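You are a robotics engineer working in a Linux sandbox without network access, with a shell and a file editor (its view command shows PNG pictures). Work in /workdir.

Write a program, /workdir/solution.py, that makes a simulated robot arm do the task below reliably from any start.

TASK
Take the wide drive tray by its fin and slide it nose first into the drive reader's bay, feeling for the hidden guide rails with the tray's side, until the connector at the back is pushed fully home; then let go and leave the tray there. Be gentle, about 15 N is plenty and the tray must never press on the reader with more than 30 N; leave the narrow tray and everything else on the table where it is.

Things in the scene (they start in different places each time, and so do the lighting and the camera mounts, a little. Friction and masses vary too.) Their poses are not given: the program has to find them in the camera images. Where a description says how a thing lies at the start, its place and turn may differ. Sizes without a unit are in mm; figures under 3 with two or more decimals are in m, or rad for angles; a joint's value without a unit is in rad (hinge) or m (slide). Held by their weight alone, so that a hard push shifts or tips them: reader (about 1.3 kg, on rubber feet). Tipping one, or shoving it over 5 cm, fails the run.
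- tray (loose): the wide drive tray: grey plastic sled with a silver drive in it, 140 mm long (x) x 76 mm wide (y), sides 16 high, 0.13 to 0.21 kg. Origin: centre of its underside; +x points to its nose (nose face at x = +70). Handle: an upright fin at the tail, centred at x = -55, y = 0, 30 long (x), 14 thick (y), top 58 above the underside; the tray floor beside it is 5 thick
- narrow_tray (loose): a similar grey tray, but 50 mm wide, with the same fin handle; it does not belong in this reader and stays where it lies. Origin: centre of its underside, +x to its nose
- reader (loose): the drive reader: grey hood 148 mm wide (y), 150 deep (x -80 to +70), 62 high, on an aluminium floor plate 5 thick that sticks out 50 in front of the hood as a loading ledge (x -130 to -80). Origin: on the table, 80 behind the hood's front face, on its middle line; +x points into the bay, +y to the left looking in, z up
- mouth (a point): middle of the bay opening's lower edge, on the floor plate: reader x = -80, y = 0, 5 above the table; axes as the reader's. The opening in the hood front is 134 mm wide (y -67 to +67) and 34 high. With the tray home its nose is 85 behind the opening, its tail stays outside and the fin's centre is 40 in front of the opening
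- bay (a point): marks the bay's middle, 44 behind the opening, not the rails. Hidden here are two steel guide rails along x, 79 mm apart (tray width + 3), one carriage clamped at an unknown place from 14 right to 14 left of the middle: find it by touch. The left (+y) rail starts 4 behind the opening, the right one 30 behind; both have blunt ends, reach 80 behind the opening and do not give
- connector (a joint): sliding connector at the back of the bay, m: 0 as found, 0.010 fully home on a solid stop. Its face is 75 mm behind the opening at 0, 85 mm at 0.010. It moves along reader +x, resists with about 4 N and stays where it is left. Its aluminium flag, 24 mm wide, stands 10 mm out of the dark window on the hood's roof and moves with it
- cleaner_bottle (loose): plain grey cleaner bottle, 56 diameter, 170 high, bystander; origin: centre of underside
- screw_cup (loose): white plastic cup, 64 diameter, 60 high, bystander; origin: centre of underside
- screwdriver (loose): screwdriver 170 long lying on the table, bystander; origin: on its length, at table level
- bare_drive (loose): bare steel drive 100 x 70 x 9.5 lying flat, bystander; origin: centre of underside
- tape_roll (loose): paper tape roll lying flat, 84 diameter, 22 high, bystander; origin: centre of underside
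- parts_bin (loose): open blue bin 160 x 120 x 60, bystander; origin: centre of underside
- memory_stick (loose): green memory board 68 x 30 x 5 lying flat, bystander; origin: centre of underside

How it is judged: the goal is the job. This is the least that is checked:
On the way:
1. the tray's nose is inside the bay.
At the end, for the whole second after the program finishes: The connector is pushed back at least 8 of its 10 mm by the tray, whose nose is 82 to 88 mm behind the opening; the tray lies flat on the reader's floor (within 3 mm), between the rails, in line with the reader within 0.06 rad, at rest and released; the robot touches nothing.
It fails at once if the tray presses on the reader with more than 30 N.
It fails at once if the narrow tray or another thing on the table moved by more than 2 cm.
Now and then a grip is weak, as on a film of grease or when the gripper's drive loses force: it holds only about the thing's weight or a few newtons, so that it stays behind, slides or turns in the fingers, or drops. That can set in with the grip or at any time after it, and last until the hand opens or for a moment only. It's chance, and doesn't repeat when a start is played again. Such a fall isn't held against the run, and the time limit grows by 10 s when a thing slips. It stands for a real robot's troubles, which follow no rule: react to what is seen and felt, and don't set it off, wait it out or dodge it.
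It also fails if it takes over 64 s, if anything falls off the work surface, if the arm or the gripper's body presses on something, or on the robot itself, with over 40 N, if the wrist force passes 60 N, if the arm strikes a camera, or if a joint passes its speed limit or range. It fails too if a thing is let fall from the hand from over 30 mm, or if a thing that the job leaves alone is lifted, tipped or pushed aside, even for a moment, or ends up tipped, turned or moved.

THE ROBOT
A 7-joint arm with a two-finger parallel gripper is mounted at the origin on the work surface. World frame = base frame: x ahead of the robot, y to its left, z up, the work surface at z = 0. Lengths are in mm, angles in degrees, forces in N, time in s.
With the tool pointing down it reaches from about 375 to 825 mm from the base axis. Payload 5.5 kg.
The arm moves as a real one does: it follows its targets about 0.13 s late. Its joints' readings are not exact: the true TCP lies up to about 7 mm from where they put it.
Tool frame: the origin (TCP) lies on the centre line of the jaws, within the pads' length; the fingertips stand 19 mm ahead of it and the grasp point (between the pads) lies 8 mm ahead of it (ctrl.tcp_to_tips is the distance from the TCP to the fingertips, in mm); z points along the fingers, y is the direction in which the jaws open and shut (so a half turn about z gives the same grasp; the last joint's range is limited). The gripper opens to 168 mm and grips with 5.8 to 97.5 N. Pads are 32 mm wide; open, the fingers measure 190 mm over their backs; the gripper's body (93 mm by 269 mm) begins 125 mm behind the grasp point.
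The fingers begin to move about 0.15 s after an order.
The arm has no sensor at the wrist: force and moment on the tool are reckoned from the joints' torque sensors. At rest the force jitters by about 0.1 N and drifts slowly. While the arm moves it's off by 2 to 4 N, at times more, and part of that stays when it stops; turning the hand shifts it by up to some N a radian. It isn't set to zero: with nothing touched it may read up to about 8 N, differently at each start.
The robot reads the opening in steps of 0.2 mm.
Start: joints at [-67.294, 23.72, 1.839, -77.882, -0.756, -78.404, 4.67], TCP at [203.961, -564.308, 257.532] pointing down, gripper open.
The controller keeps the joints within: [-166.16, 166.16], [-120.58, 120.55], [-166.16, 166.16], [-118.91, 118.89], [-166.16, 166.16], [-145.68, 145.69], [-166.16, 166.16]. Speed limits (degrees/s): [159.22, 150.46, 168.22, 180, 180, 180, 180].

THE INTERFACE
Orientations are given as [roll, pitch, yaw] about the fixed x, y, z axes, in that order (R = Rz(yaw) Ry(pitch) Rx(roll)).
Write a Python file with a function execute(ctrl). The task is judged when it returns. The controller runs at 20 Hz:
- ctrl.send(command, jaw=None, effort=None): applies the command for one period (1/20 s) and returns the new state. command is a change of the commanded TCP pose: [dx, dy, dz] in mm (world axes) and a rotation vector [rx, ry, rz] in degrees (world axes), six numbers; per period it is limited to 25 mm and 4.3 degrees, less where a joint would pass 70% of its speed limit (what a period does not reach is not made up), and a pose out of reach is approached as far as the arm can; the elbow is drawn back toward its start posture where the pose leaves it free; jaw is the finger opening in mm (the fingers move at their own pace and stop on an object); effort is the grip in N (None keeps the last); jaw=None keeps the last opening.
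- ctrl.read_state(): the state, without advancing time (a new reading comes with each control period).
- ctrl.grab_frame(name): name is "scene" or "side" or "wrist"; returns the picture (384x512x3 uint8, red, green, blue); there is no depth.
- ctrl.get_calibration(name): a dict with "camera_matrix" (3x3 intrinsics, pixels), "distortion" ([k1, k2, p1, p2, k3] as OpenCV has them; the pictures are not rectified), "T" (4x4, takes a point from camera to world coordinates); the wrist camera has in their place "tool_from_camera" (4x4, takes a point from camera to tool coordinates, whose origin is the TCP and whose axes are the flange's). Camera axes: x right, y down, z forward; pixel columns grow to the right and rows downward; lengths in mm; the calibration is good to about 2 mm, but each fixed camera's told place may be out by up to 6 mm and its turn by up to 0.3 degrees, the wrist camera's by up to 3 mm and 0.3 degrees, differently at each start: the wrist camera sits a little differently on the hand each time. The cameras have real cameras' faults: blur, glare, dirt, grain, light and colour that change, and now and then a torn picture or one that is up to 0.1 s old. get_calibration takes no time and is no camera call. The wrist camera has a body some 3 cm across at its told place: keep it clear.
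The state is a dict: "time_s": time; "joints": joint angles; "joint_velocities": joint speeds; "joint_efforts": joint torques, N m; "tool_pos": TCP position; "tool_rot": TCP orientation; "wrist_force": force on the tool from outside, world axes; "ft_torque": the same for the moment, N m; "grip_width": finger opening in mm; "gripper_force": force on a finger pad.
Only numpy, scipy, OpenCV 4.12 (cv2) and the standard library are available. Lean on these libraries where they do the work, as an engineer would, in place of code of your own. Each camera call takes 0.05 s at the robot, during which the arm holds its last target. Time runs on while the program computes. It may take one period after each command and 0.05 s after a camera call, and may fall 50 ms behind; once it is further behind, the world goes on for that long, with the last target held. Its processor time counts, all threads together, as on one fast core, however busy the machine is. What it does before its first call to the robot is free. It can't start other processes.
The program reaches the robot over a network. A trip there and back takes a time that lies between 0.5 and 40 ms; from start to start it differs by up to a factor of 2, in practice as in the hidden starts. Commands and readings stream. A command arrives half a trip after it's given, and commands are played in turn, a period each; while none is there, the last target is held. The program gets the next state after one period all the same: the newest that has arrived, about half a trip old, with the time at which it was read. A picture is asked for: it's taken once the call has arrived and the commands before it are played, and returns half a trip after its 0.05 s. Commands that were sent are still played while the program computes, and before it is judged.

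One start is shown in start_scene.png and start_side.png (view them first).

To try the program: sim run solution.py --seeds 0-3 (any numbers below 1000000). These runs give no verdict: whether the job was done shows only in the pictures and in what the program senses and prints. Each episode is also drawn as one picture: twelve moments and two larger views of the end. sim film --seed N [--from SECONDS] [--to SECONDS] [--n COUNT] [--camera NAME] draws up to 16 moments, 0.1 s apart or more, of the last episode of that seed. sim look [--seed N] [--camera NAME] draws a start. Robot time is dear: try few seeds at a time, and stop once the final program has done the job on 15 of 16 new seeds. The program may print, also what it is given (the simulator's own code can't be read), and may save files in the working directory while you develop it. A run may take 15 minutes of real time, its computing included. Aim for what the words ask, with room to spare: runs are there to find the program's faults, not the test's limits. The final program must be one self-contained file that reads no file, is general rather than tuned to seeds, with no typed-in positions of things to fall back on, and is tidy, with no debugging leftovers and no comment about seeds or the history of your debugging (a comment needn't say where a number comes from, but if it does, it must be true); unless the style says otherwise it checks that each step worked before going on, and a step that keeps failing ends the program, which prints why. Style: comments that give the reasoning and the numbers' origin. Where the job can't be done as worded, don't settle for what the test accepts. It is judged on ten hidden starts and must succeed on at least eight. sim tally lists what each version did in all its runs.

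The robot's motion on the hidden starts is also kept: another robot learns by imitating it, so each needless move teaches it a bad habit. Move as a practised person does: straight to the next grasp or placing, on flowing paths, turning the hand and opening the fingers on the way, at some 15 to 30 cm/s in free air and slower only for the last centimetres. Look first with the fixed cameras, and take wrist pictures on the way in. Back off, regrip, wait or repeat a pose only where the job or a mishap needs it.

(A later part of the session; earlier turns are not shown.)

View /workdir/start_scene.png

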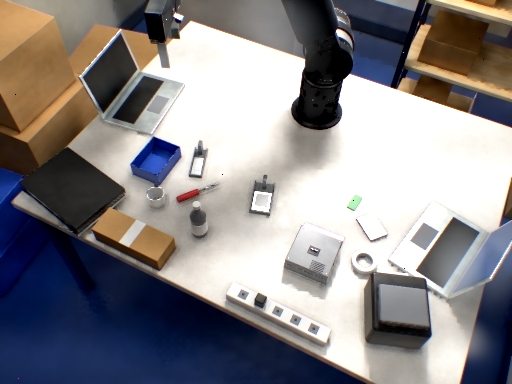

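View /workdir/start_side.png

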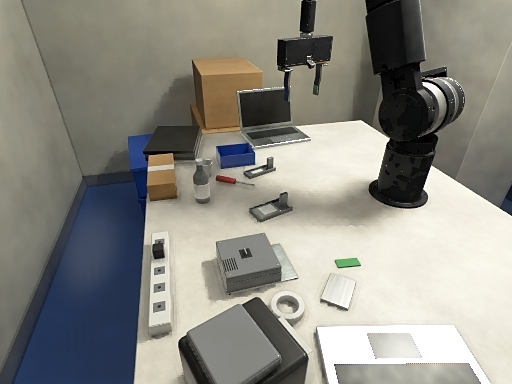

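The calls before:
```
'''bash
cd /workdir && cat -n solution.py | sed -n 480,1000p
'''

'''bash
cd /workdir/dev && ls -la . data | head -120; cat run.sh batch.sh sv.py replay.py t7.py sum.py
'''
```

```text
   480	            rough += 0.45 * (self.goal - path[-1] - rough)
   481	            smooth += 0.45 * (rough - smooth)
   482	            self.step(path[min(i, len(path) - 1)] + smooth)
   483	            i += 1
   484	            yield
   485	
   486	    def move(self, corners, goal, radius=30, speed=200.0):
   487	        for _ in self.travel(corners, goal, radius, lambda left: np.minimum(speed, 40 + 4 * left)):
   488	            pass
   489	
   490	    def stop(self):
   491	        """Drop the lead that the target has over the arm, which ends a push at once."""
   492	        self.step(flat(self.hand))
   493	
   494	    def resync(self):
   495	        """Recover self.target if the controller has cut moves short; for slow, free motion only."""
   496	        error = flat(self.hand) + np.append(LAG * self.velocity, 0) - self.target
   497	        if np.abs(error).max() > 4:
   498	            print("resync", error)  #DBG
   499	            self.target = self.target + error
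   500	
   501	    def work_fingers(self, done):
   502	        """Stand still until done(state), for a second at most."""
   503	        for _ in range(20):
   504	            self.hold(1)
   505	            if done(self.state):
   506	                break
   507	
   508	    def load(self, first=-1, last=None):
   509	        """Force on the tray in the hand's axes (not zeroed), averaged over states[first:last].
   510	
   511	        The moments refer to a point 0.29 m above the tray (measured), and the nose is
   512	        0.125 m ahead of the hand. With such levers they show x and y forces with less noise
   513	        than the force reading. The mix for y is the one in which the wrist joints' noise
   514	        was found to cancel best.
   515	        """
   516	        readings = [[s["wrist_force"], s["ft_torque"]] for s in self.states[first:last]]
   517	        force, moment = np.mean(readings, axis=0) @ self.hand[:3, :3]
   518	        sideways = (moment[0] + 1.25 * moment[2]) / (0.29 + 1.25 * 0.125)
   519	        return np.array([-moment[1] / 0.29, sideways, force[2]])
   520	
   521	    def jolt(self):
   522	        """The load's change over the last 0.2 s: a touch shows at once, slow drift does not."""
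   523	        return self.load() - self.load(-7, -3)
   524	
   525	    def fixed_view(self, name):
   526	        calibration = self.calibration[name]
   527	        return View(self.ctrl.grab_frame(name), calibration, calibration["T"])
   528	
   529	    def wrist_view(self):
   530	        """A wrist picture and the hand's pose when it was taken."""
   531	        before = self.state
   532	        rgb = self.ctrl.grab_frame("wrist")
   533	        self.states.append(self.ctrl.read_state())
   534	        # The picture is taken at the start of the camera call's period.
   535	        elapsed = max(self.state["time_s"] - before["time_s"], PERIOD)
   536	        hand = hand_pose(before)
   537	        hand[:3, 3] += (self.state["tool_pos"] - before["tool_pos"]) * (1 - PERIOD / elapsed)
   538	        half = self.state["grip_width"] / 2
   539	        blockers = [(hand, box) for box in (((-20, half - 1, -21), (20, 135, 120)),
   540	                                            ((-20, -135, -21), (20, 1 - half, 120)),
   541	                                            ((-48, -135, 115), (48, 135, 200)))]
   542	        calibration = self.calibration["wrist"]
   543	        return View(rgb, calibration, hand @ FLIP @ calibration["tool_from_camera"], blockers), hand
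   544	
   545	
   546	# ---------------------------------------------------------------- the job
   547	
   548	class Job:
   549	    """The steps of the job. Poses are in the world as the arm's own readings have it."""
   550	
   551	    def __init__(self, ctrl):
   552	        self.robot = Robot(ctrl)
   553	        self.tray = self.reader = None
   554	        self.sighted = False  # has the wrist camera confirmed the fixed cameras' tray?
   555	        self.level = True     # does the tray lie flat, so that it will sit level in the hand?
   556	        self.grip = None      # the tray's pose in the hand, while it is held
   557	        self.patch = None     # how the tray looked there
   558	        self.picked_at = None
   559	        self.floor = 0.0      # the floor's felt height over its expected one
   560	        self.connector = 0.0  # how far the connector is known to be in
   561	
   562	    def log(self, *words):  #DBG
   563	        print("%5.2f" % self.robot.state["time_s"], *[np.round(w, 2) if not isinstance(w, (str, bool, np.bool_, type(None))) else w for w in words])  #DBG
   564	
   565	    # ---- where things are
   566	
   567	    def in_bay(self, tray):
   568	        """A tray pose as the nose's depth, y and height over the floor, and its turn."""
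   569	        T = np.linalg.inv(self.reader) @ tray @ pose([NOSE_X, 0, 0])
   570	        return flat(T) - [MOUTH_X, 0, FLOOR_Z + self.floor, 0]
   571	
   572	    def bay_pose(self, depth, y, height):
   573	        return self.reader @ pose([MOUTH_X + depth - NOSE_X, y, FLOOR_Z + self.floor + height])
   574	
   575	    def nose(self):
   576	        """The held tray's depth, y and height."""
   577	        hand = flat(self.robot.hand)
   578	        return self.in_bay(pose(hand[:3], hand[3]) @ self.grip)[:3]
   579	
   580	    def bay_target(self, depth, y, height):
   581	        """The hand target that gives the held tray this depth, y and height."""
   582	        return flat(self.bay_pose(depth, y, height) @ np.linalg.inv(self.grip))
   583	
   584	    def grasp_target(self):
   585	        return flat(self.tray @ pose([FIN_X, 0, GRASP_Z]))
   586	
   587	    def before_mouth(self, tray):
   588	        """Is the tray in the free lane that leads into the bay, or in the bay?"""
   589	        depth, y, _, turn = self.in_bay(tray)
   590	        return -110 < depth < 110 and abs(y) < 45 and abs(turn) < 20
   591	
   592	    def between_rails(self, tray):
   593	        depth, _, height, _ = self.in_bay(tray)
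   594	        return self.before_mouth(tray) and depth > RIGHT_RAIL_DEPTH + 5 and height < 20
   595	
   596	    def on_ledge(self, tray):
   597	        """Is the nose up on the ledge, with too little of the tray there to lie flat?"""
   598	        depth, y, _, _ = self.in_bay(tray)
   599	        return -51 < depth < 50 and abs(y) < 112 and not self.between_rails(tray)
   600	
   601	    # ---- looking
   602	
   603	    def survey(self):
   604	        """Find the tray and the reader with the fixed cameras."""
   605	        for yaws in (OUTWARD, OUTWARD, ALL_ROUND):
   606	            scene, side = self.robot.fixed_view("scene"), self.robot.fixed_view("side")
   607	            self.tray, self.reader = find_tray(scene, side, yaws), find_reader(scene, side, yaws)
   608	            if self.tray is not None and self.reader is not None:
   609	                return
   610	        raise Failure("the fixed cameras do not show the wide tray and the reader")
   611	
   612	    def fit_tray(self, view, guess, slack=ANY_HEIGHT):
   613	        view = view.behind(self.reader, LINTEL)
   614	        return fit(view, TRAY_EDGES, sweep(view, TRAY_EDGES, guess, 6, 2, 12), slack)
   615	
   616	    def sight_tray(self, view):
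   617	        """Improve the tray's pose from a wrist picture; returns whether that worked."""
   618	        guess = self.tray
   619	        if not self.sighted:
   620	            guess = match(view, WIDE, guess[:3, 3], 30, heading(guess) + np.arange(-6, 7, 3), 2.5)[0][1]
   621	        found = self.fit_tray(view, guess)
   622	        self.log("tray", flat(found.pose), found.support, found.weakest, found.count, self.robot.velocity)  #DBG
   623	        if found.weakest < 0.3 or found.count < 50:  # on the narrow tray one side finds no edges
   624	            return False
   625	        if self.picked_at is None:
   626	            # The tray has not been touched, so the correction is the scene camera's and
   627	            # the arm's error, which holds for the reader too.
   628	            self.reader[:3, 3] += found.pose[:3, 3] - self.tray[:3, 3]
   629	        self.tray, self.sighted = found.pose, True
   630	        return True
   631	
   632	    def sight_reader(self, view, hand, span, trust, turn=0):
   633	        """Move the reader's pose towards what a wrist picture shows; returns whether it did."""
   634	        if self.grip is not None:
   635	            view = view.behind(hand @ self.grip, SLED)
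   636	        guess = sweep(view, READER_EDGES, self.reader, span, turn, int(2 * span + 4 * turn + 4))
   637	        found = fit(view, READER_EDGES, guess, FLAT)
   638	        self.log("reader", flat(self.reader), flat(found.pose), found.support, self.robot.velocity)  #DBG
   639	        if found.support > 0.25:
   640	            self.reader = blend(self.reader, found.pose, trust)
   641	        return found.support > 0.25
   642	
   643	    def connector_home(self):
   644	        """Is the connector home? The flag overrules what was felt, if it can be seen."""
   645	        for _ in range(2):
   646	            view, hand = self.robot.wrist_view()
   647	            seen = self.sight_reader(view, hand, 12, 1.0, 2)
   648	            travel = read_flag(view, self.reader) if seen else None
   649	            self.log("flag", travel)  #DBG
   650	            if travel is not None and -2 < travel < STROKE + 2:
   651	                self.connector = np.clip(travel, 0, STROKE)
   652	                if self.connector > STROKE - 1:
   653	                    break
   654	        return self.connector > STROKE - 1
   655	
   656	    def feel_grip(self):
   657	        """Raise if the fingers have lost the fin or their force; True if the force just dipped."""
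   658	        if abs(self.robot.state["grip_width"] - FIN_THICKNESS) > 3:
   659	            raise Mishap("the fin is no longer square between the fingers")
   660	        weak = [s["gripper_force"] < 0.7 * FIRM for s in self.robot.states[-3:]]
   661	        if all(weak) and self.robot.states[-3]["grip_width"] < FIN_THICKNESS + 3:
   662	            raise Mishap("the grip has gone weak")
   663	        return weak[-2] and not (weak[-1] or weak[0])
   664	
   665	    def watch_grip(self):
   666	        """A wrist picture and the hand's pose; raises if the tray has moved in the fingers."""
   667	        for _ in range(2):  # a torn picture looks like a slip, so a second one must agree
   668	            view, hand = self.robot.wrist_view()
   669	            score, swing, shift = tray_slip(view, hand @ self.grip, self.patch)
   670	            self.log("in hand", score, swing, shift)  #DBG
   671	            if score > 0.55 and abs(swing) <= 2 and shift < 3:
   672	                return view, hand
   673	        raise Mishap("the tray has slipped in the fingers")
   674	
   675	    # ---- the steps
   676	
   677	    def reach(self):
   678	        """Come down on the fin, correcting the aim from two wrist pictures."""
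   679	        robot = self.robot
   680	        robot.jaw = OPENING
   681	        goal = self.grasp_target()
   682	        heights = [125, 75]  # over the grasp; the fingertips reach the fin's top at 38
   683	        for _ in robot.travel([[*goal[:2], min(robot.target[2], 190)]], goal, 80,
   684	                              lambda left: np.interp(left, [0, 30, 110, 220], [40, 100, 130, 290])):
   685	            offset = robot.hand[:3, 3] - robot.goal[:3]
   686	            if heights and offset[2] < heights[0] and np.hypot(*offset[:2]) < 40:
   687	                heights.pop(0)
   688	                self.sight_tray(robot.wrist_view()[0])
   689	                robot.goal = self.grasp_target()
   690	                if not heights and not self.sighted:
   691	                    raise Mishap("the wrist camera does not see the wide tray below")
   692	            if offset[2] < 45 and robot.jolt()[2] > 8:
   693	                robot.stop()
   694	                raise Mishap("the fingers have met something on the way down")
   695	
   696	    def close(self):
   697	        """Grip the fin and note how the tray sits in the hand."""
   698	        robot = self.robot
   699	        robot.jaw, robot.effort = 0, FIRM
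   700	        robot.work_fingers(lambda s: s["grip_width"] < FIN_THICKNESS + 2 and s["gripper_force"] > 0)
   701	        view, hand = robot.wrist_view()
   702	        seen = self.sight_tray(view)
   703	        grip = flat(np.linalg.inv(hand) @ self.tray)
   704	        # If the hood hides the tray, the fingers are known to have centred it.
   705	        self.grip = pose(grip[:3], grip[3]) if seen else pose(grip[:3] * [1, 0, 1])
   706	        self.patch, self.picked_at = tray_patch(view, hand @ self.grip), robot.target
   707	        self.log("grip", flat(self.grip), robot.state["grip_width"], robot.state["gripper_force"])  #DBG
   708	
   709	    def carry(self):
   710	        """Lift the tray over to the reader and lower it until its nose touches the ledge."""
   711	        robot = self.robot
   712	        self.floor = 0.0
   713	        overshoot = -8  # aim under the ledge: the arm's height error differs from place to place
   714	        goal = self.bay_target(LEDGE_DEPTH, ENTRY_Y, overshoot)
   715	        top = robot.target[2] + (30 if self.before_mouth(self.tray) else CARRY_LIFT)
   716	        heights, wait = [66, 38], 7
   717	        for _ in robot.travel([[*robot.target[:2], top], [*goal[:2], top]], goal, 40,
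   718	                              lambda left: np.interp(left, [12, 15, 36, 80, 150], [10, 25, 90, 120, 290])):
   719	            depth, y, height = self.nose()
   720	            near = np.hypot(depth - LEDGE_DEPTH, y - ENTRY_Y) < 30 and robot.velocity[2] < -3
   721	            wait = 0 if self.feel_grip() else wait - 1
   722	            if near and heights and height < heights[0]:
   723	                heights.pop(0)
   724	                self.sight_reader(*self.watch_grip(), 10.5, 0.6)
   725	                robot.goal, wait = self.bay_target(LEDGE_DEPTH, ENTRY_Y, overshoot), 60
   726	            elif near and height < 15 and robot.jolt()[2] > 1.8:
   727	                self.log("floor", height, robot.jolt())  #DBG
   728	                robot.resync()
   729	                robot.step(self.bay_target(LEDGE_DEPTH, ENTRY_Y, height + 2))
   730	                if height > 3:  # so early a touch suggests a drooping nose
   731	                    self.watch_grip()
   732	                self.floor = height
   733	                return
   734	            elif wait <= 0:
   735	                self.watch_grip()
   736	                wait = 12
   737	        raise Mishap("the tray has not met the ledge")
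   738	
   739	    def find_rail(self):
   740	        """Enter on the right and slide left; returns y at the left rail, or None."""
   741	        robot = self.robot
   742	        corners = [self.bay_target(depth, ENTRY_Y, HOVER)[:3] for depth in (-12, FEEL_DEPTH)]
   743	        span, looked, start = LAST_Y - ENTRY_Y, False, len(robot.states)
   744	        for _ in robot.travel(corners, self.bay_target(FEEL_DEPTH, LAST_Y, HOVER), 6,
   745	                              lambda left: np.interp(left, [span - 4, span + 10], [11, 60])):
   746	            self.feel_grip()
   747	            depth, y, _ = self.nose()
   748	            if len(robot.states) < start + 10:  # the baseline still holds the last touch
   749	                continue
   750	            if not looked and depth > -9:
   751	                looked = True
   752	                self.sight_reader(*self.watch_grip(), 6, 0.5)
   753	                robot.goal = self.bay_target(FEEL_DEPTH, LAST_Y, HOVER)
   754	            jolt = robot.jolt()
   755	            self.log(" feel", self.nose(), jolt)  #DBG
   756	            if jolt[0] < -2.3 or jolt[2] > 6:
   757	                robot.stop()
   758	                return None
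   759	            if depth > 10 and jolt[1] < -1.3:
   760	                robot.step(self.bay_target(FEEL_DEPTH, y - 0.8, HOVER))
   761	                self.log("rail", y, jolt)  #DBG
   762	                return y
   763	        return None
   764	
   765	    def push(self, y, pace=16.0):
   766	        """Slide in from the present depth, centred on y, and press the connector at this pace.
   767	
   768	        The reader slides on its feet at 4 to 6 N (measured), little more than the connector
   769	        takes, so the solid stop may not be felt. The push therefore ends one stroke after the
   770	        first touch. During the stroke the tray sinks a little: its friction on the connector
   771	        then presses the reader onto its feet. Returns False if the tray is blocked early.
   772	        """
   773	        robot = self.robot
   774	        zero = robot.load(-8, -3)
   775	        depth, hover, speed = self.nose()[0], HOVER, 0.0
   776	        touch, end = None, HOME_DEPTH + 5
   777	        patience = 6  # periods for the arm to catch up with the end of the push
   778	        while patience:
   779	            self.feel_grip()
   780	            at, load, jolt = self.nose()[0], robot.load() - zero, robot.jolt()
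   781	            self.log(" push", depth, y, hover, self.nose(), load, jolt)  #DBG
   782	            if touch is None and jolt[0] < -2.2:
   783	                if at < CONNECTOR_DEPTH - 10:
   784	                    robot.stop()
   785	                    return False
   786	                touch, end = at, at + STROKE - self.connector + 1.2
   787	                self.log("met", touch)  #DBG
   788	            if at > end - 0.7 or load[0] < -11 or load[2] > 14:
   789	                break
   790	            speed = min(speed + 8, np.interp(depth, [32, 42, 58, 69], [24, 45, 45, pace]))
   791	            advance = min(speed * PERIOD, end - depth)
   792	            depth += advance
   793	            patience -= advance <= 0
   794	            if jolt[2] > 4 or load[2] > 7:  # the floor has come up under the tray
   795	                hover = min(hover + 1, 11)
   796	            elif depth > CONNECTOR_DEPTH:
   797	                hover = max(hover - 0.18 * advance, HOVER - 2)
   798	            y += 0.04 * (load[1] - np.clip(load[1], -1.5, 1.5))  # give way to the rails
   799	            # Keep near the left rail, whose place is known, until past the right one's blunt end.
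   800	            bias = np.interp(depth, [34, 60], [0.8, 0])
   801	            robot.step(self.bay_target(depth, y + bias, hover))
   802	        robot.stop()
   803	        if touch is not None:
   804	            self.connector = min(self.connector + at - touch, STROKE)
   805	        self.log("pushed", at, load, hover)  #DBG
   806	        return True
   807	
   808	    def insert(self):
   809	        """From the ledge, find the left rail and push the tray home along it."""
   810	        robot = self.robot
   811	        for _ in range(2):
   812	            rail = self.find_rail()
   813	            if rail is not None and self.push(rail - 1.5):
   814	                return
   815	            print("The tray has not found its way between the rails; backing out.")
   816	            y = min(self.nose()[1], LAST_Y) - 1
   817	            robot.move([self.bay_target(-10, y, HOVER)[:3]],
   818	                       self.bay_target(LEDGE_DEPTH, ENTRY_Y, HOVER), 8, 80)
   819	            self.sight_reader(*self.watch_grip(), 9, 0.8, 2)
   820	        raise Mishap("the tray does not go in between the rails")
   821	
   822	    def push_again(self, pace):
   823	        """Take a short run-up between the rails and push."""
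   824	        depth, y, _ = self.nose()
   825	        start = min(depth, CONNECTOR_DEPTH + self.connector - 4)
   826	        self.robot.move([], self.bay_target(depth, y, HOVER))  # off the floor before moving along it
   827	        self.robot.move([], self.bay_target(start, y, HOVER))
   828	        self.robot.hold(6)  # for a clean force baseline
   829	        if not self.push(y, pace):
   830	            raise Mishap("the tray is blocked between the rails")
   831	
   832	    def let_go(self, lower):
   833	        """Ease the grip, lower the tray by up to this much until it rests, and open."""
   834	        robot = self.robot
   835	        robot.effort = SOFT
   836	        robot.work_fingers(lambda s: s["gripper_force"] < 3 * SOFT)
   837	        zero = robot.load(-2)[2]
   838	        for _ in range(int(lower)):
   839	            robot.step(robot.target - [0, 0, 1, 0])
   840	            if robot.load()[2] - zero > 3:
   841	                break
   842	        self.log("let go", robot.load()[2] - zero, self.nose())  #DBG
   843	        self.tray, self.grip = robot.hand @ self.grip, None
   844	        robot.jaw = OPENING
   845	        robot.work_fingers(lambda s: s["grip_width"] > FIN_THICKNESS + 10)
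   846	
   847	    def finish(self):
   848	        """Check the flag, let go, lift the hand clear and check again."""
   849	        for _ in range(3):
   850	            before = self.reader
   851	            if self.connector_home():
   852	                break
   853	            if (np.linalg.inv(before) @ self.reader)[0, 3] < (STROKE - self.connector) / 2:
   854	                raise Mishap("the tray has stayed behind the fingers")
   855	            print("The reader has slid; pushing more briskly, so that its inertia holds it.")
   856	            self.push_again(45.0)
   857	        self.let_go(self.nose()[2] + 1.5)
   858	        self.robot.move([], self.robot.target + [0, 0, 70, 0])
   859	        if not self.connector_home():
   860	            raise Failure("the connector is only %.1f mm in" % self.connector)
   861	
   862	    # ---- after a mishap
   863	
   864	    def put_down(self):
   865	        """Lay a tray that is still in the fingers flat on the nearest sure place, and let go."""
   866	        robot = self.robot
   867	        robot.hold(2)
   868	        held = robot.hand @ self.grip
   869	        if robot.state["grip_width"] < FIN_THICKNESS - 3:
   870	            return self.let_go(0)
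   871	        if self.between_rails(held):
   872	            return self.let_go(self.nose()[2])
   873	        view, hand = robot.wrist_view()
   874	        score, swing, _ = tray_slip(view, hand @ self.grip, self.patch)
   875	        firm = score > 0.55 and swing < 25
   876	        droop = (NOSE_X - FIN_X) * np.sin(np.radians(max(swing, 0))) if firm else 40
   877	        self.log("put down", score, swing, self.nose())  #DBG
   878	        here = robot.target
   879	        lay_by = self.bay_target(LAY_BY_DEPTH, ENTRY_Y, -FLOOR_Z - self.floor)
   880	        if self.before_mouth(held):
   881	            place, top = lay_by, here[2] + 6 * (self.nose()[2] < 20)
   882	            robot.move([], [*here[:2], top, here[3]])  # off the floor before moving along it
   883	        elif self.level and np.hypot(*(here - self.picked_at)[:2]) < 30:
   884	            place, top = self.picked_at, here[2]
   885	        elif firm:  # askew, but it can be carried on
   886	            place, top = lay_by, max(self.picked_at[2], lay_by[2]) + CARRY_LIFT + droop
   887	        else:  # it hangs loose: dragging it on would sweep the table
   888	            place, top = np.array([*here[:2], lay_by[2], here[3]]), here[2]
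   889	        for _ in robot.travel([[*here[:2], top], [*place[:2], top]], place + [0, 0, 3, 0], 15,
   890	                              lambda left: np.minimum(220, 25 + 3 * left)):
   891	            offset = robot.hand[:3, 3] - place[:3]
   892	            if np.hypot(*offset[:2]) < 8 and offset[2] < droop + 25:
   893	                robot.effort = SOFT  # so that the tray turns flat as its nose lands
   894	            landed = robot.jolt()[2] > 8 and robot.velocity[2] < -5
   895	            if landed or robot.state["grip_width"] < FIN_THICKNESS - 3:
   896	                robot.stop()
   897	                return self.let_go(0)
   898	        self.let_go(4)
   899	
   900	    def regain_fin(self):
   901	        """If the tray just let go of lies flat with its fin at the fingers, line up on it."""
   902	        view, hand = self.robot.wrist_view()
   903	        x, y, _, yaw = flat(self.tray)
   904	        found = self.fit_tray(view, pose([x, y, self.reader[2, 3]], yaw))
   905	        offset = np.abs(flat(np.linalg.inv(hand) @ found.pose @ pose([FIN_X, 0, GRASP_Z])))
   906	        self.log("again", offset, found.support, found.weakest, found.count)  #DBG
   907	        if (found.weakest < 0.4 or found.count < 150 or np.any(offset > [12, 8, 20, 6])
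   908	                or self.on_ledge(found.pose)):
   909	            return False
   910	        self.tray, self.level = found.pose, True
   911	        if np.any(offset > [6, 4, 4, 3]):
   912	            self.robot.move([], self.grasp_target(), speed=60)
   913	        return True
   914	
   915	    def tray_candidates(self, view):
   916	        """Fits of the tray wherever it may lie in a wrist picture."""
   917	        fits, table = [], self.reader[2, 3]
   918	        for height in (0, 15, 30):  # it may have fallen onto something
   919	            centre = [*self.tray[:2, 3], table + height]
   920	            for _, rough in match(view, WIDE, centre, 180, ALL_ROUND, 5, 4):
   921	                near = heading(rough) + np.arange(-6, 7, 3)
   922	                guess = match(view, WIDE, rough[:3, 3], 12, near, 2.5)[0][1]
   923	                found = self.fit_tray(view, guess, ANY_TILT)
   924	                found = fit(view, TRAY_EDGES, found.pose, ANY_TILT)
   925	                x, y, z, yaw = flat(found.pose)
   926	                if z < table + 7 and found.pose[2, 2] > np.cos(np.radians(5)):
   927	                    found = self.fit_tray(view, pose([x, y, table], yaw))
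   928	                if found.count > 150:
   929	                    fits.append(found)
   930	        if self.before_mouth(self.tray):  # half hidden in the bay it matches no template
   931	            y = self.in_bay(self.tray)[1]
   932	            fits += [self.fit_tray(view, self.bay_pose(depth, y, -self.floor))
   933	                     for depth in range(2, 90, 8)]
   934	        self.log("search", [(*self.in_bay(f.pose), f.support, f.weakest, f.count) for f in fits])  #DBG
   935	        return [found for found in fits if found.weakest > 0.3 and found.count > 50]
   936	
   937	    def search(self):
   938	        """Rise, and find the tray wherever it has come to lie."""
   939	        robot = self.robot
   940	        here = robot.target
   941	        # Deep in the bay, more of the tray shows from a little further back.
   942	        back = flat(robot.hand @ pose([-30 * self.between_rails(self.tray), 0, 0]))
   943	        top = max(here[2], LOOK_Z)
   944	        for _ in robot.travel([[*here[:2], top]], [*back[:2], top, here[3]], 30, lambda left: 250):
   945	            if robot.hand[2, 3] > 85:
   946	                robot.jaw = 120  # out of the picture
   947	        robot.hold(6)
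   948	        robot.resync()
   949	        if self.between_rails(self.tray):
   950	            self.connector_home()
   951	        for _ in range(2):
   952	            view, _ = robot.wrist_view()
   953	            fits = self.tray_candidates(view)
   954	            if fits:
   955	                break
   956	        else:
   957	            self.tray = find_tray(robot.fixed_view("scene"), robot.fixed_view("side"), ALL_ROUND)
   958	            self.sighted, self.level = False, True
   959	            if self.tray is None:
   960	                raise Failure("the wide tray is not to be seen lying upright")
   961	            return
   962	        self.tray = max(fits, key=lambda found: found.support + found.weakest).pose
   963	        self.sighted = True
   964	        self.level = self.tray[2, 2] > np.cos(np.radians(0.5)) and not self.on_ledge(self.tray)
   965	        self.log("found", self.in_bay(self.tray), np.degrees(np.arccos(self.tray[2, 2])), self.level)  #DBG
   966	
   967	    def run(self):
   968	        self.survey()
   969	        at_fin = False
   970	        for _ in range(6):
   971	            try:
   972	                if not at_fin:
   973	                    self.reach()
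   974	                self.close()
   975	                if self.between_rails(self.tray):
   976	                    self.floor += self.nose()[2]
   977	                    self.push_again(16.0)
   978	                elif self.level:
   979	                    self.carry()
   980	                    self.insert()
   981	                else:
   982	                    raise Mishap("the tray was lying askew")
   983	                return self.finish()
   984	            except Mishap as mishap:
   985	                print("Gripping afresh: %s." % mishap)
   986	                at_fin = False
   987	                if self.grip is not None:
   988	                    self.put_down()
   989	                    at_fin = self.regain_fin()
   990	                if not at_fin:
   991	                    self.search()
   992	        raise Failure("six grasps have not brought the tray home")
   993	
   994	
   995	def execute(ctrl):
   996	    np.set_printoptions(suppress=True, linewidth=200)  #DBG
   997	    try:
   998	        Job(ctrl).run()
   999	        print("The tray is home and released.")
  1000	    except Failure as failure:
```

```text
.:
total 1488
drwxr-xr-x 2 agent agent  4096 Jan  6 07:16 .
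drwxr-xr-x 5 agent agent  4096 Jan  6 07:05 ..
-rwxr-xr-x 1 agent agent   129 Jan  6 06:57 batch.sh
-rw-r--r-- 1 agent agent   458 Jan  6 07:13 dips.py
-rw-r--r-- 1 agent agent  1452 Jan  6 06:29 explore.py
-rw-r--r-- 1 agent agent  1227 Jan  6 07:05 fault.py
-rw-r--r-- 1 agent agent   494 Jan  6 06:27 grab.py
-rw-r--r-- 1 agent agent   254 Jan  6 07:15 grab2.py
-rw-r--r-- 1 agent agent   838 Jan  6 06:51 logger.py
-rw-r--r-- 1 agent agent   474 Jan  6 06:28 m.py
-rw-r--r-- 1 agent agent   596 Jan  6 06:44 raw.py
-rw-r--r-- 1 agent agent  1822 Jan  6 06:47 replay.py
-rwxr-xr-x 1 agent agent   240 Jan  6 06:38 run.sh
-rw-r--r-- 1 agent agent  1201 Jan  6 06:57 sum.py
-rw-r--r-- 1 agent agent  1444 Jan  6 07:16 sv.py
-rw-r--r-- 1 agent agent   746 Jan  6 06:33 t1.py
-rw-r--r-- 1 agent agent   446 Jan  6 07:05 t10.py
-rw-r--r-- 1 agent agent  2148 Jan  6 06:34 t2.py
-rw-r--r-- 1 agent agent   758 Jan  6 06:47 t3.py
-rw-r--r-- 1 agent agent   536 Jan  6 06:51 t4.py
-rw-r--r-- 1 agent agent  1663 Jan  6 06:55 t5.py
-rw-r--r-- 1 agent agent  1209 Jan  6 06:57 t6.py
-rw-r--r-- 1 agent agent  1069 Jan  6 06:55 t7.py
-rw-r--r-- 1 agent agent  1043 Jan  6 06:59 t8.py
-rw-r--r-- 1 agent agent  1401 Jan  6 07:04 t9.py
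-rw-r--r-- 1 agent agent   814 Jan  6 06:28 top.py
-rw-r--r-- 1 agent agent  9145 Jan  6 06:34 vis.py
-rw-r--r-- 1 agent agent 44721 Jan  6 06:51 w_0.py
-rw-r--r-- 1 agent agent 48187 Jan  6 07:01 w_1.py
-rw-r--r-- 1 agent agent 50378 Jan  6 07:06 w_10.py
-rw-r--r-- 1 agent agent 49150 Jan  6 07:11 w_100.py
-rw-r--r-- 1 agent agent 49150 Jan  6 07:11 w_101.py
-rw-r--r-- 1 agent agent 49150 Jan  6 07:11 w_102.py
-rw-r--r-- 1 agent agent 49150 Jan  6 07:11 w_103.py
-rw-r--r-- 1 agent agent 49150 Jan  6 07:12 w_104.py
-rw-r--r-- 1 agent agent 49150 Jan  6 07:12 w_105.py
-rw-r--r-- 1 agent agent 49150 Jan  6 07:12 w_106.py
-rw-r--r-- 1 agent agent 49150 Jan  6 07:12 w_107.py
-rw-r--r-- 1 agent agent 49150 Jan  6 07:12 w_108.py
-rw-r--r-- 1 agent agent 49150 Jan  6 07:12 w_109.py
-rw-r--r-- 1 agent agent 47013 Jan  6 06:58 w_11.py
-rw-r--r-- 1 agent agent 49150 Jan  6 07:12 w_110.py
-rw-r--r-- 1 agent agent 49150 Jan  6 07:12 w_111.py
-rw-r--r-- 1 agent agent 47013 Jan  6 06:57 w_12.py
-rw-r--r-- 1 agent agent 50378 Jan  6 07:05 w_13.py
-rw-r--r-- 1 agent agent 50378 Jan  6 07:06 w_14.py
-rw-r--r-- 1 agent agent 47013 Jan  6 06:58 w_15.py
-rw-r--r-- 1 agent agent 44721 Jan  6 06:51 w_2.py
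-rw-r--r-- 1 agent agent 50377 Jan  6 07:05 w_3.py
-rw-r--r-- 1 agent agent 50377 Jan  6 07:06 w_4.py
-rw-r--r-- 1 agent agent 50377 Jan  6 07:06 w_5.py
-rw-r--r-- 1 agent agent 48187 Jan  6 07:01 w_6.py
-rw-r--r-- 1 agent agent 50377 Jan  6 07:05 w_7.py
-rw-r--r-- 1 agent agent 50377 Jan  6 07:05 w_8.py
-rw-r--r-- 1 agent agent 47012 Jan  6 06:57 w_9.py
-rw-r--r-- 1 agent agent   583 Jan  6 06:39 wp.py
#!/bin/bash
# usage: run.sh seed... ; logs to data/log<seed>.txt
cd /workdir
for s in "$@"; do ( cat solution.py dev/logger.py $EXTRA; echo "_SEED='$s$TAG'" ) > dev/w_$s.py; sim run dev/w_$s.py --seeds $s-$s > data/log$s$TAG.txt 2>&1; done
#!/bin/bash
cd /workdir; printf '%s\n' "$@" | xargs -P4 -n1 dev/run.sh; python dev/sum.py $(for s in "$@"; do echo $s$TAG; done)
from replay import *
import glob,re,io,contextlib
def views():
    out={}
    for f in glob.glob('data/grab_*.txt'):
        for seed,k in re.findall(r'seed (\d+): ran.*?printed:\s+(\w+)',open(f).read(),re.S):
            d=pickle.load(open(f'data/s_{k}.pkl','rb')); out[int(seed)]=[(d[n][0],d[n][1]) for n in ('scene','side')]
    for f in glob.glob('data/r*.pkl'):
        if f[-5].isdigit():
            ev=pickle.load(open(f,'rb')); cal={n:r for k,n,r in ev if k=='cal'}; out[int(f[6:-4])]=[([r for k,m,r in ev if k=='pic' and m==n][0],cal[n]) for n in ('scene','side')]
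    return dict(sorted(out.items()))
if __name__=='__main__':
    V=views(); pickle.dump(V,open('data/views.pkl','wb')); ims=[]
    for seed,((a,ca),(b,cb)) in V.items():
        sc,sd=View(a,ca,ca['T']),View(b,cb,cb['T'])
        with contextlib.redirect_stdout(io.StringIO()): R=find_reader(sc,sd,OUTWARD)
        if R is None: print(seed,'no reader'); continue
        und=cv2.undistort(a[...,::-1].copy(),ca['camera_matrix'],ca['distortion'])
        im=sc.plan(R@pose([0,0,5],90)@np.diag([1,-1,1,1]),(-130,-310),1.4,(186,200),und)
        cv2.rectangle(im,(int((130-58.5)/1.4),int((310-242)/1.4)),(int((130+17.5)/1.4),int((310-130)/1.4)),(0,0,255)); cv2.rectangle(im,(int((130-58.5)/1.4),int((310-201)/1.4)),(int((130+54)/1.4),int((310-130)/1.4)),(0,160,255))
        cv2.putText(im,str(seed),(2,12),0,.45,(255,0,0)); ims.append(im)
    sheet(ims,'pics/a.png',10)
import pickle,sys,numpy as np,cv2
sys.path.insert(0,'/workdir')
import solution as S
from solution import *
np.set_printoptions(precision=2,suppress=True,linewidth=220)
class Fake:
    def __init__(s,cal): s.cal=cal
    def get_calibration(s,n): return s.cal[n]
    def read_state(s): return s.after
    def grab_frame(s,n): return s.rgb
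def load(seed):
    ev=pickle.load(open(f'/workdir/data/r{seed}.pkl','rb'))
    cal={n:r for k,n,r in ev if k=='cal'}
    f=Fake(cal); f.after=[r for k,n,r in ev if k=='state'][0]; rb=S.Robot(f)
    fixed={};wr=[];last=None
    for i,(k,n,r) in enumerate(ev):
        if k in('send','state'): last=r
        if k=='pic':
            f.rgb=r
            if n!='wrist': fixed.setdefault(n,[]).append(rb.fixed_view(n))
            else:
                rb.states=[last]; f.after=ev[i+1][2] if i+1<len(ev) and ev[i+1][0]=='state' else last
                v,h=rb.wrist_view(); v.state=f.after; wr.append((v,h))
    return fixed,wr,ev
def draw(v,O,T,sc=2,box=(86,0,440,270)):
    p=apply(T,O.points); ok=np.ones(len(p),bool)
    for B,b in [(T,x) for x in O.solids]+v.blockers: ok&=~hidden(p,v.eye,B,b)
    uv=v.project(p[ok]); 
    if box is None: lo=uv.min(0)-10; hi=uv.max(0)+10; box=(*lo.clip(0).astype(int),*hi.astype(int))
    im=cv2.cvtColor(cv2.resize(v.gray[box[1]:box[3],box[0]:box[2]].astype('u1'),None,fx=sc,fy=sc,interpolation=cv2.INTER_CUBIC),cv2.COLOR_GRAY2BGR)
    for q in (uv-box[:2]+.5)*sc-.5: cv2.circle(im,tuple(np.rint(q).astype(int)),1,(0,0,255),-1)
    return im
def sheet(ims,name,cols=4):
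    h=max(i.shape[0] for i in ims); w=max(i.shape[1] for i in ims)
    ims=[cv2.copyMakeBorder(i,0,h-i.shape[0]+2,0,w-i.shape[1]+2,0) for i in ims]; ims+=[ims[0]*0]*(-len(ims)%cols)
    cv2.imwrite(name,np.vstack([np.hstack(ims[i:i+cols]) for i in range(0,len(ims),cols)]))
from replay import *
data=pickle.load(open('data/readerset.pkl','rb'))
R=rectangle
def mk(lin=1,roofn=0,extra=()):
    return Outline([(R(-80,70,-74,74,62),0,"rfl"),(R(-80,70,-74,74,62),roofn,"n"),(R(-80,70,-66,66,39),lin,"n"),(R(-130,-80,-74,74,5),0,"rl"),(R(-130,-80,-74,74,5),1,"n"),(R(-130,-80,-74,74,0),-1,"n"),(WINDOW,-1,'rfln'),*extra],[HOOD,LINTEL],5)
def ev(name,O,turn,slack,show=False):
    E=[];ims=[]
    for seed,k,v,prior,truth in data:
        f=fit(v,O,sweep(v,O,pose(prior[:3],prior[3]),9,turn,26),slack); e=flat(f.pose)-truth; E.append(e[[0,1,3]])
        if show:
            print(seed,k,e,round(f.support,2))
            if abs(e[3])>.7 or abs(e[0])>2.5: ims.append(draw(v,O,f.pose,2,(110,0,420,150)))
    E=np.array(E); print(name,'mean',E.mean(0),'rms',np.sqrt((E**2).mean(0)),'max',abs(E).max(0))
    if show: sheet(ims,'pics/a.png',3)
ev('base',mk(),2,FLAT)
ev('turn0',mk(),0,FLAT)
ev('lin0',mk(0),2,FLAT)
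ev('lin0 turn1',mk(0),1,FLAT)
ev('lin0 turn0',mk(0),0,FLAT)
posts=[(R(-80,70,-67,67,5),0,'')]
ev('lin0 turn0 z',mk(0),0,ANY_HEIGHT,True)
from replay import *
import re
ims=[]
for seed in sys.argv[1:]:
    L=open(f'data/log{seed}.txt').read()
    print('==',L.split('\n')[0][:110],re.search(r"\{.*\}",L)[0])
    for l in L.split('\n'):
        if re.search(r'Gripping|Stopped|The tray has|The reader|Error|resync|found|again|floor|rail|met|pushed|flag',l): print('    ',l.strip()[:150],end=';' if l.strip()[0].isdigit() else '\n')
    try:
        fx,wr,ev=load(seed); v,h=wr[-1]
        rows=re.findall(r'reader \[.*?\] \[(.*?)\]',L); r=np.array(rows[-1].split(),float); R=pose(r[:3],r[3])
        y=float(re.findall(r'let go \S+ \[\s*\S+\s+(\S+)',L)[-1])
        vb=v.behind(R,LINTEL); f=fit(vb,TRAY_EDGES,sweep(vb,TRAY_EDGES,R@pose([-65,y,5]),3,0,8),FLAT)
        n=flat(np.linalg.inv(R)@f.pose@pose([70,0,0]))+[80,0,0,0]
        a,b=[fit(w,READER_EDGES,sweep(w,READER_EDGES,R,15,2,10),FLAT).pose for w in (fx['side'][0],fx['side'][-1])]
        print('\n     FINAL nose',n,round(f.support,2),'reader moved',flat(np.linalg.inv(a)@b))
        im=draw(vb,TRAY_EDGES,f.pose,2,(150,20,380,260)); cv2.putText(im,seed,(5,20),0,.7,(0,0,255),2); ims.append(im)
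    except Exception as e: print('   nofinal',e)
if ims: sheet(ims,'pics/a.png',4)
ls: cannot access 'data': No such file or directory
```

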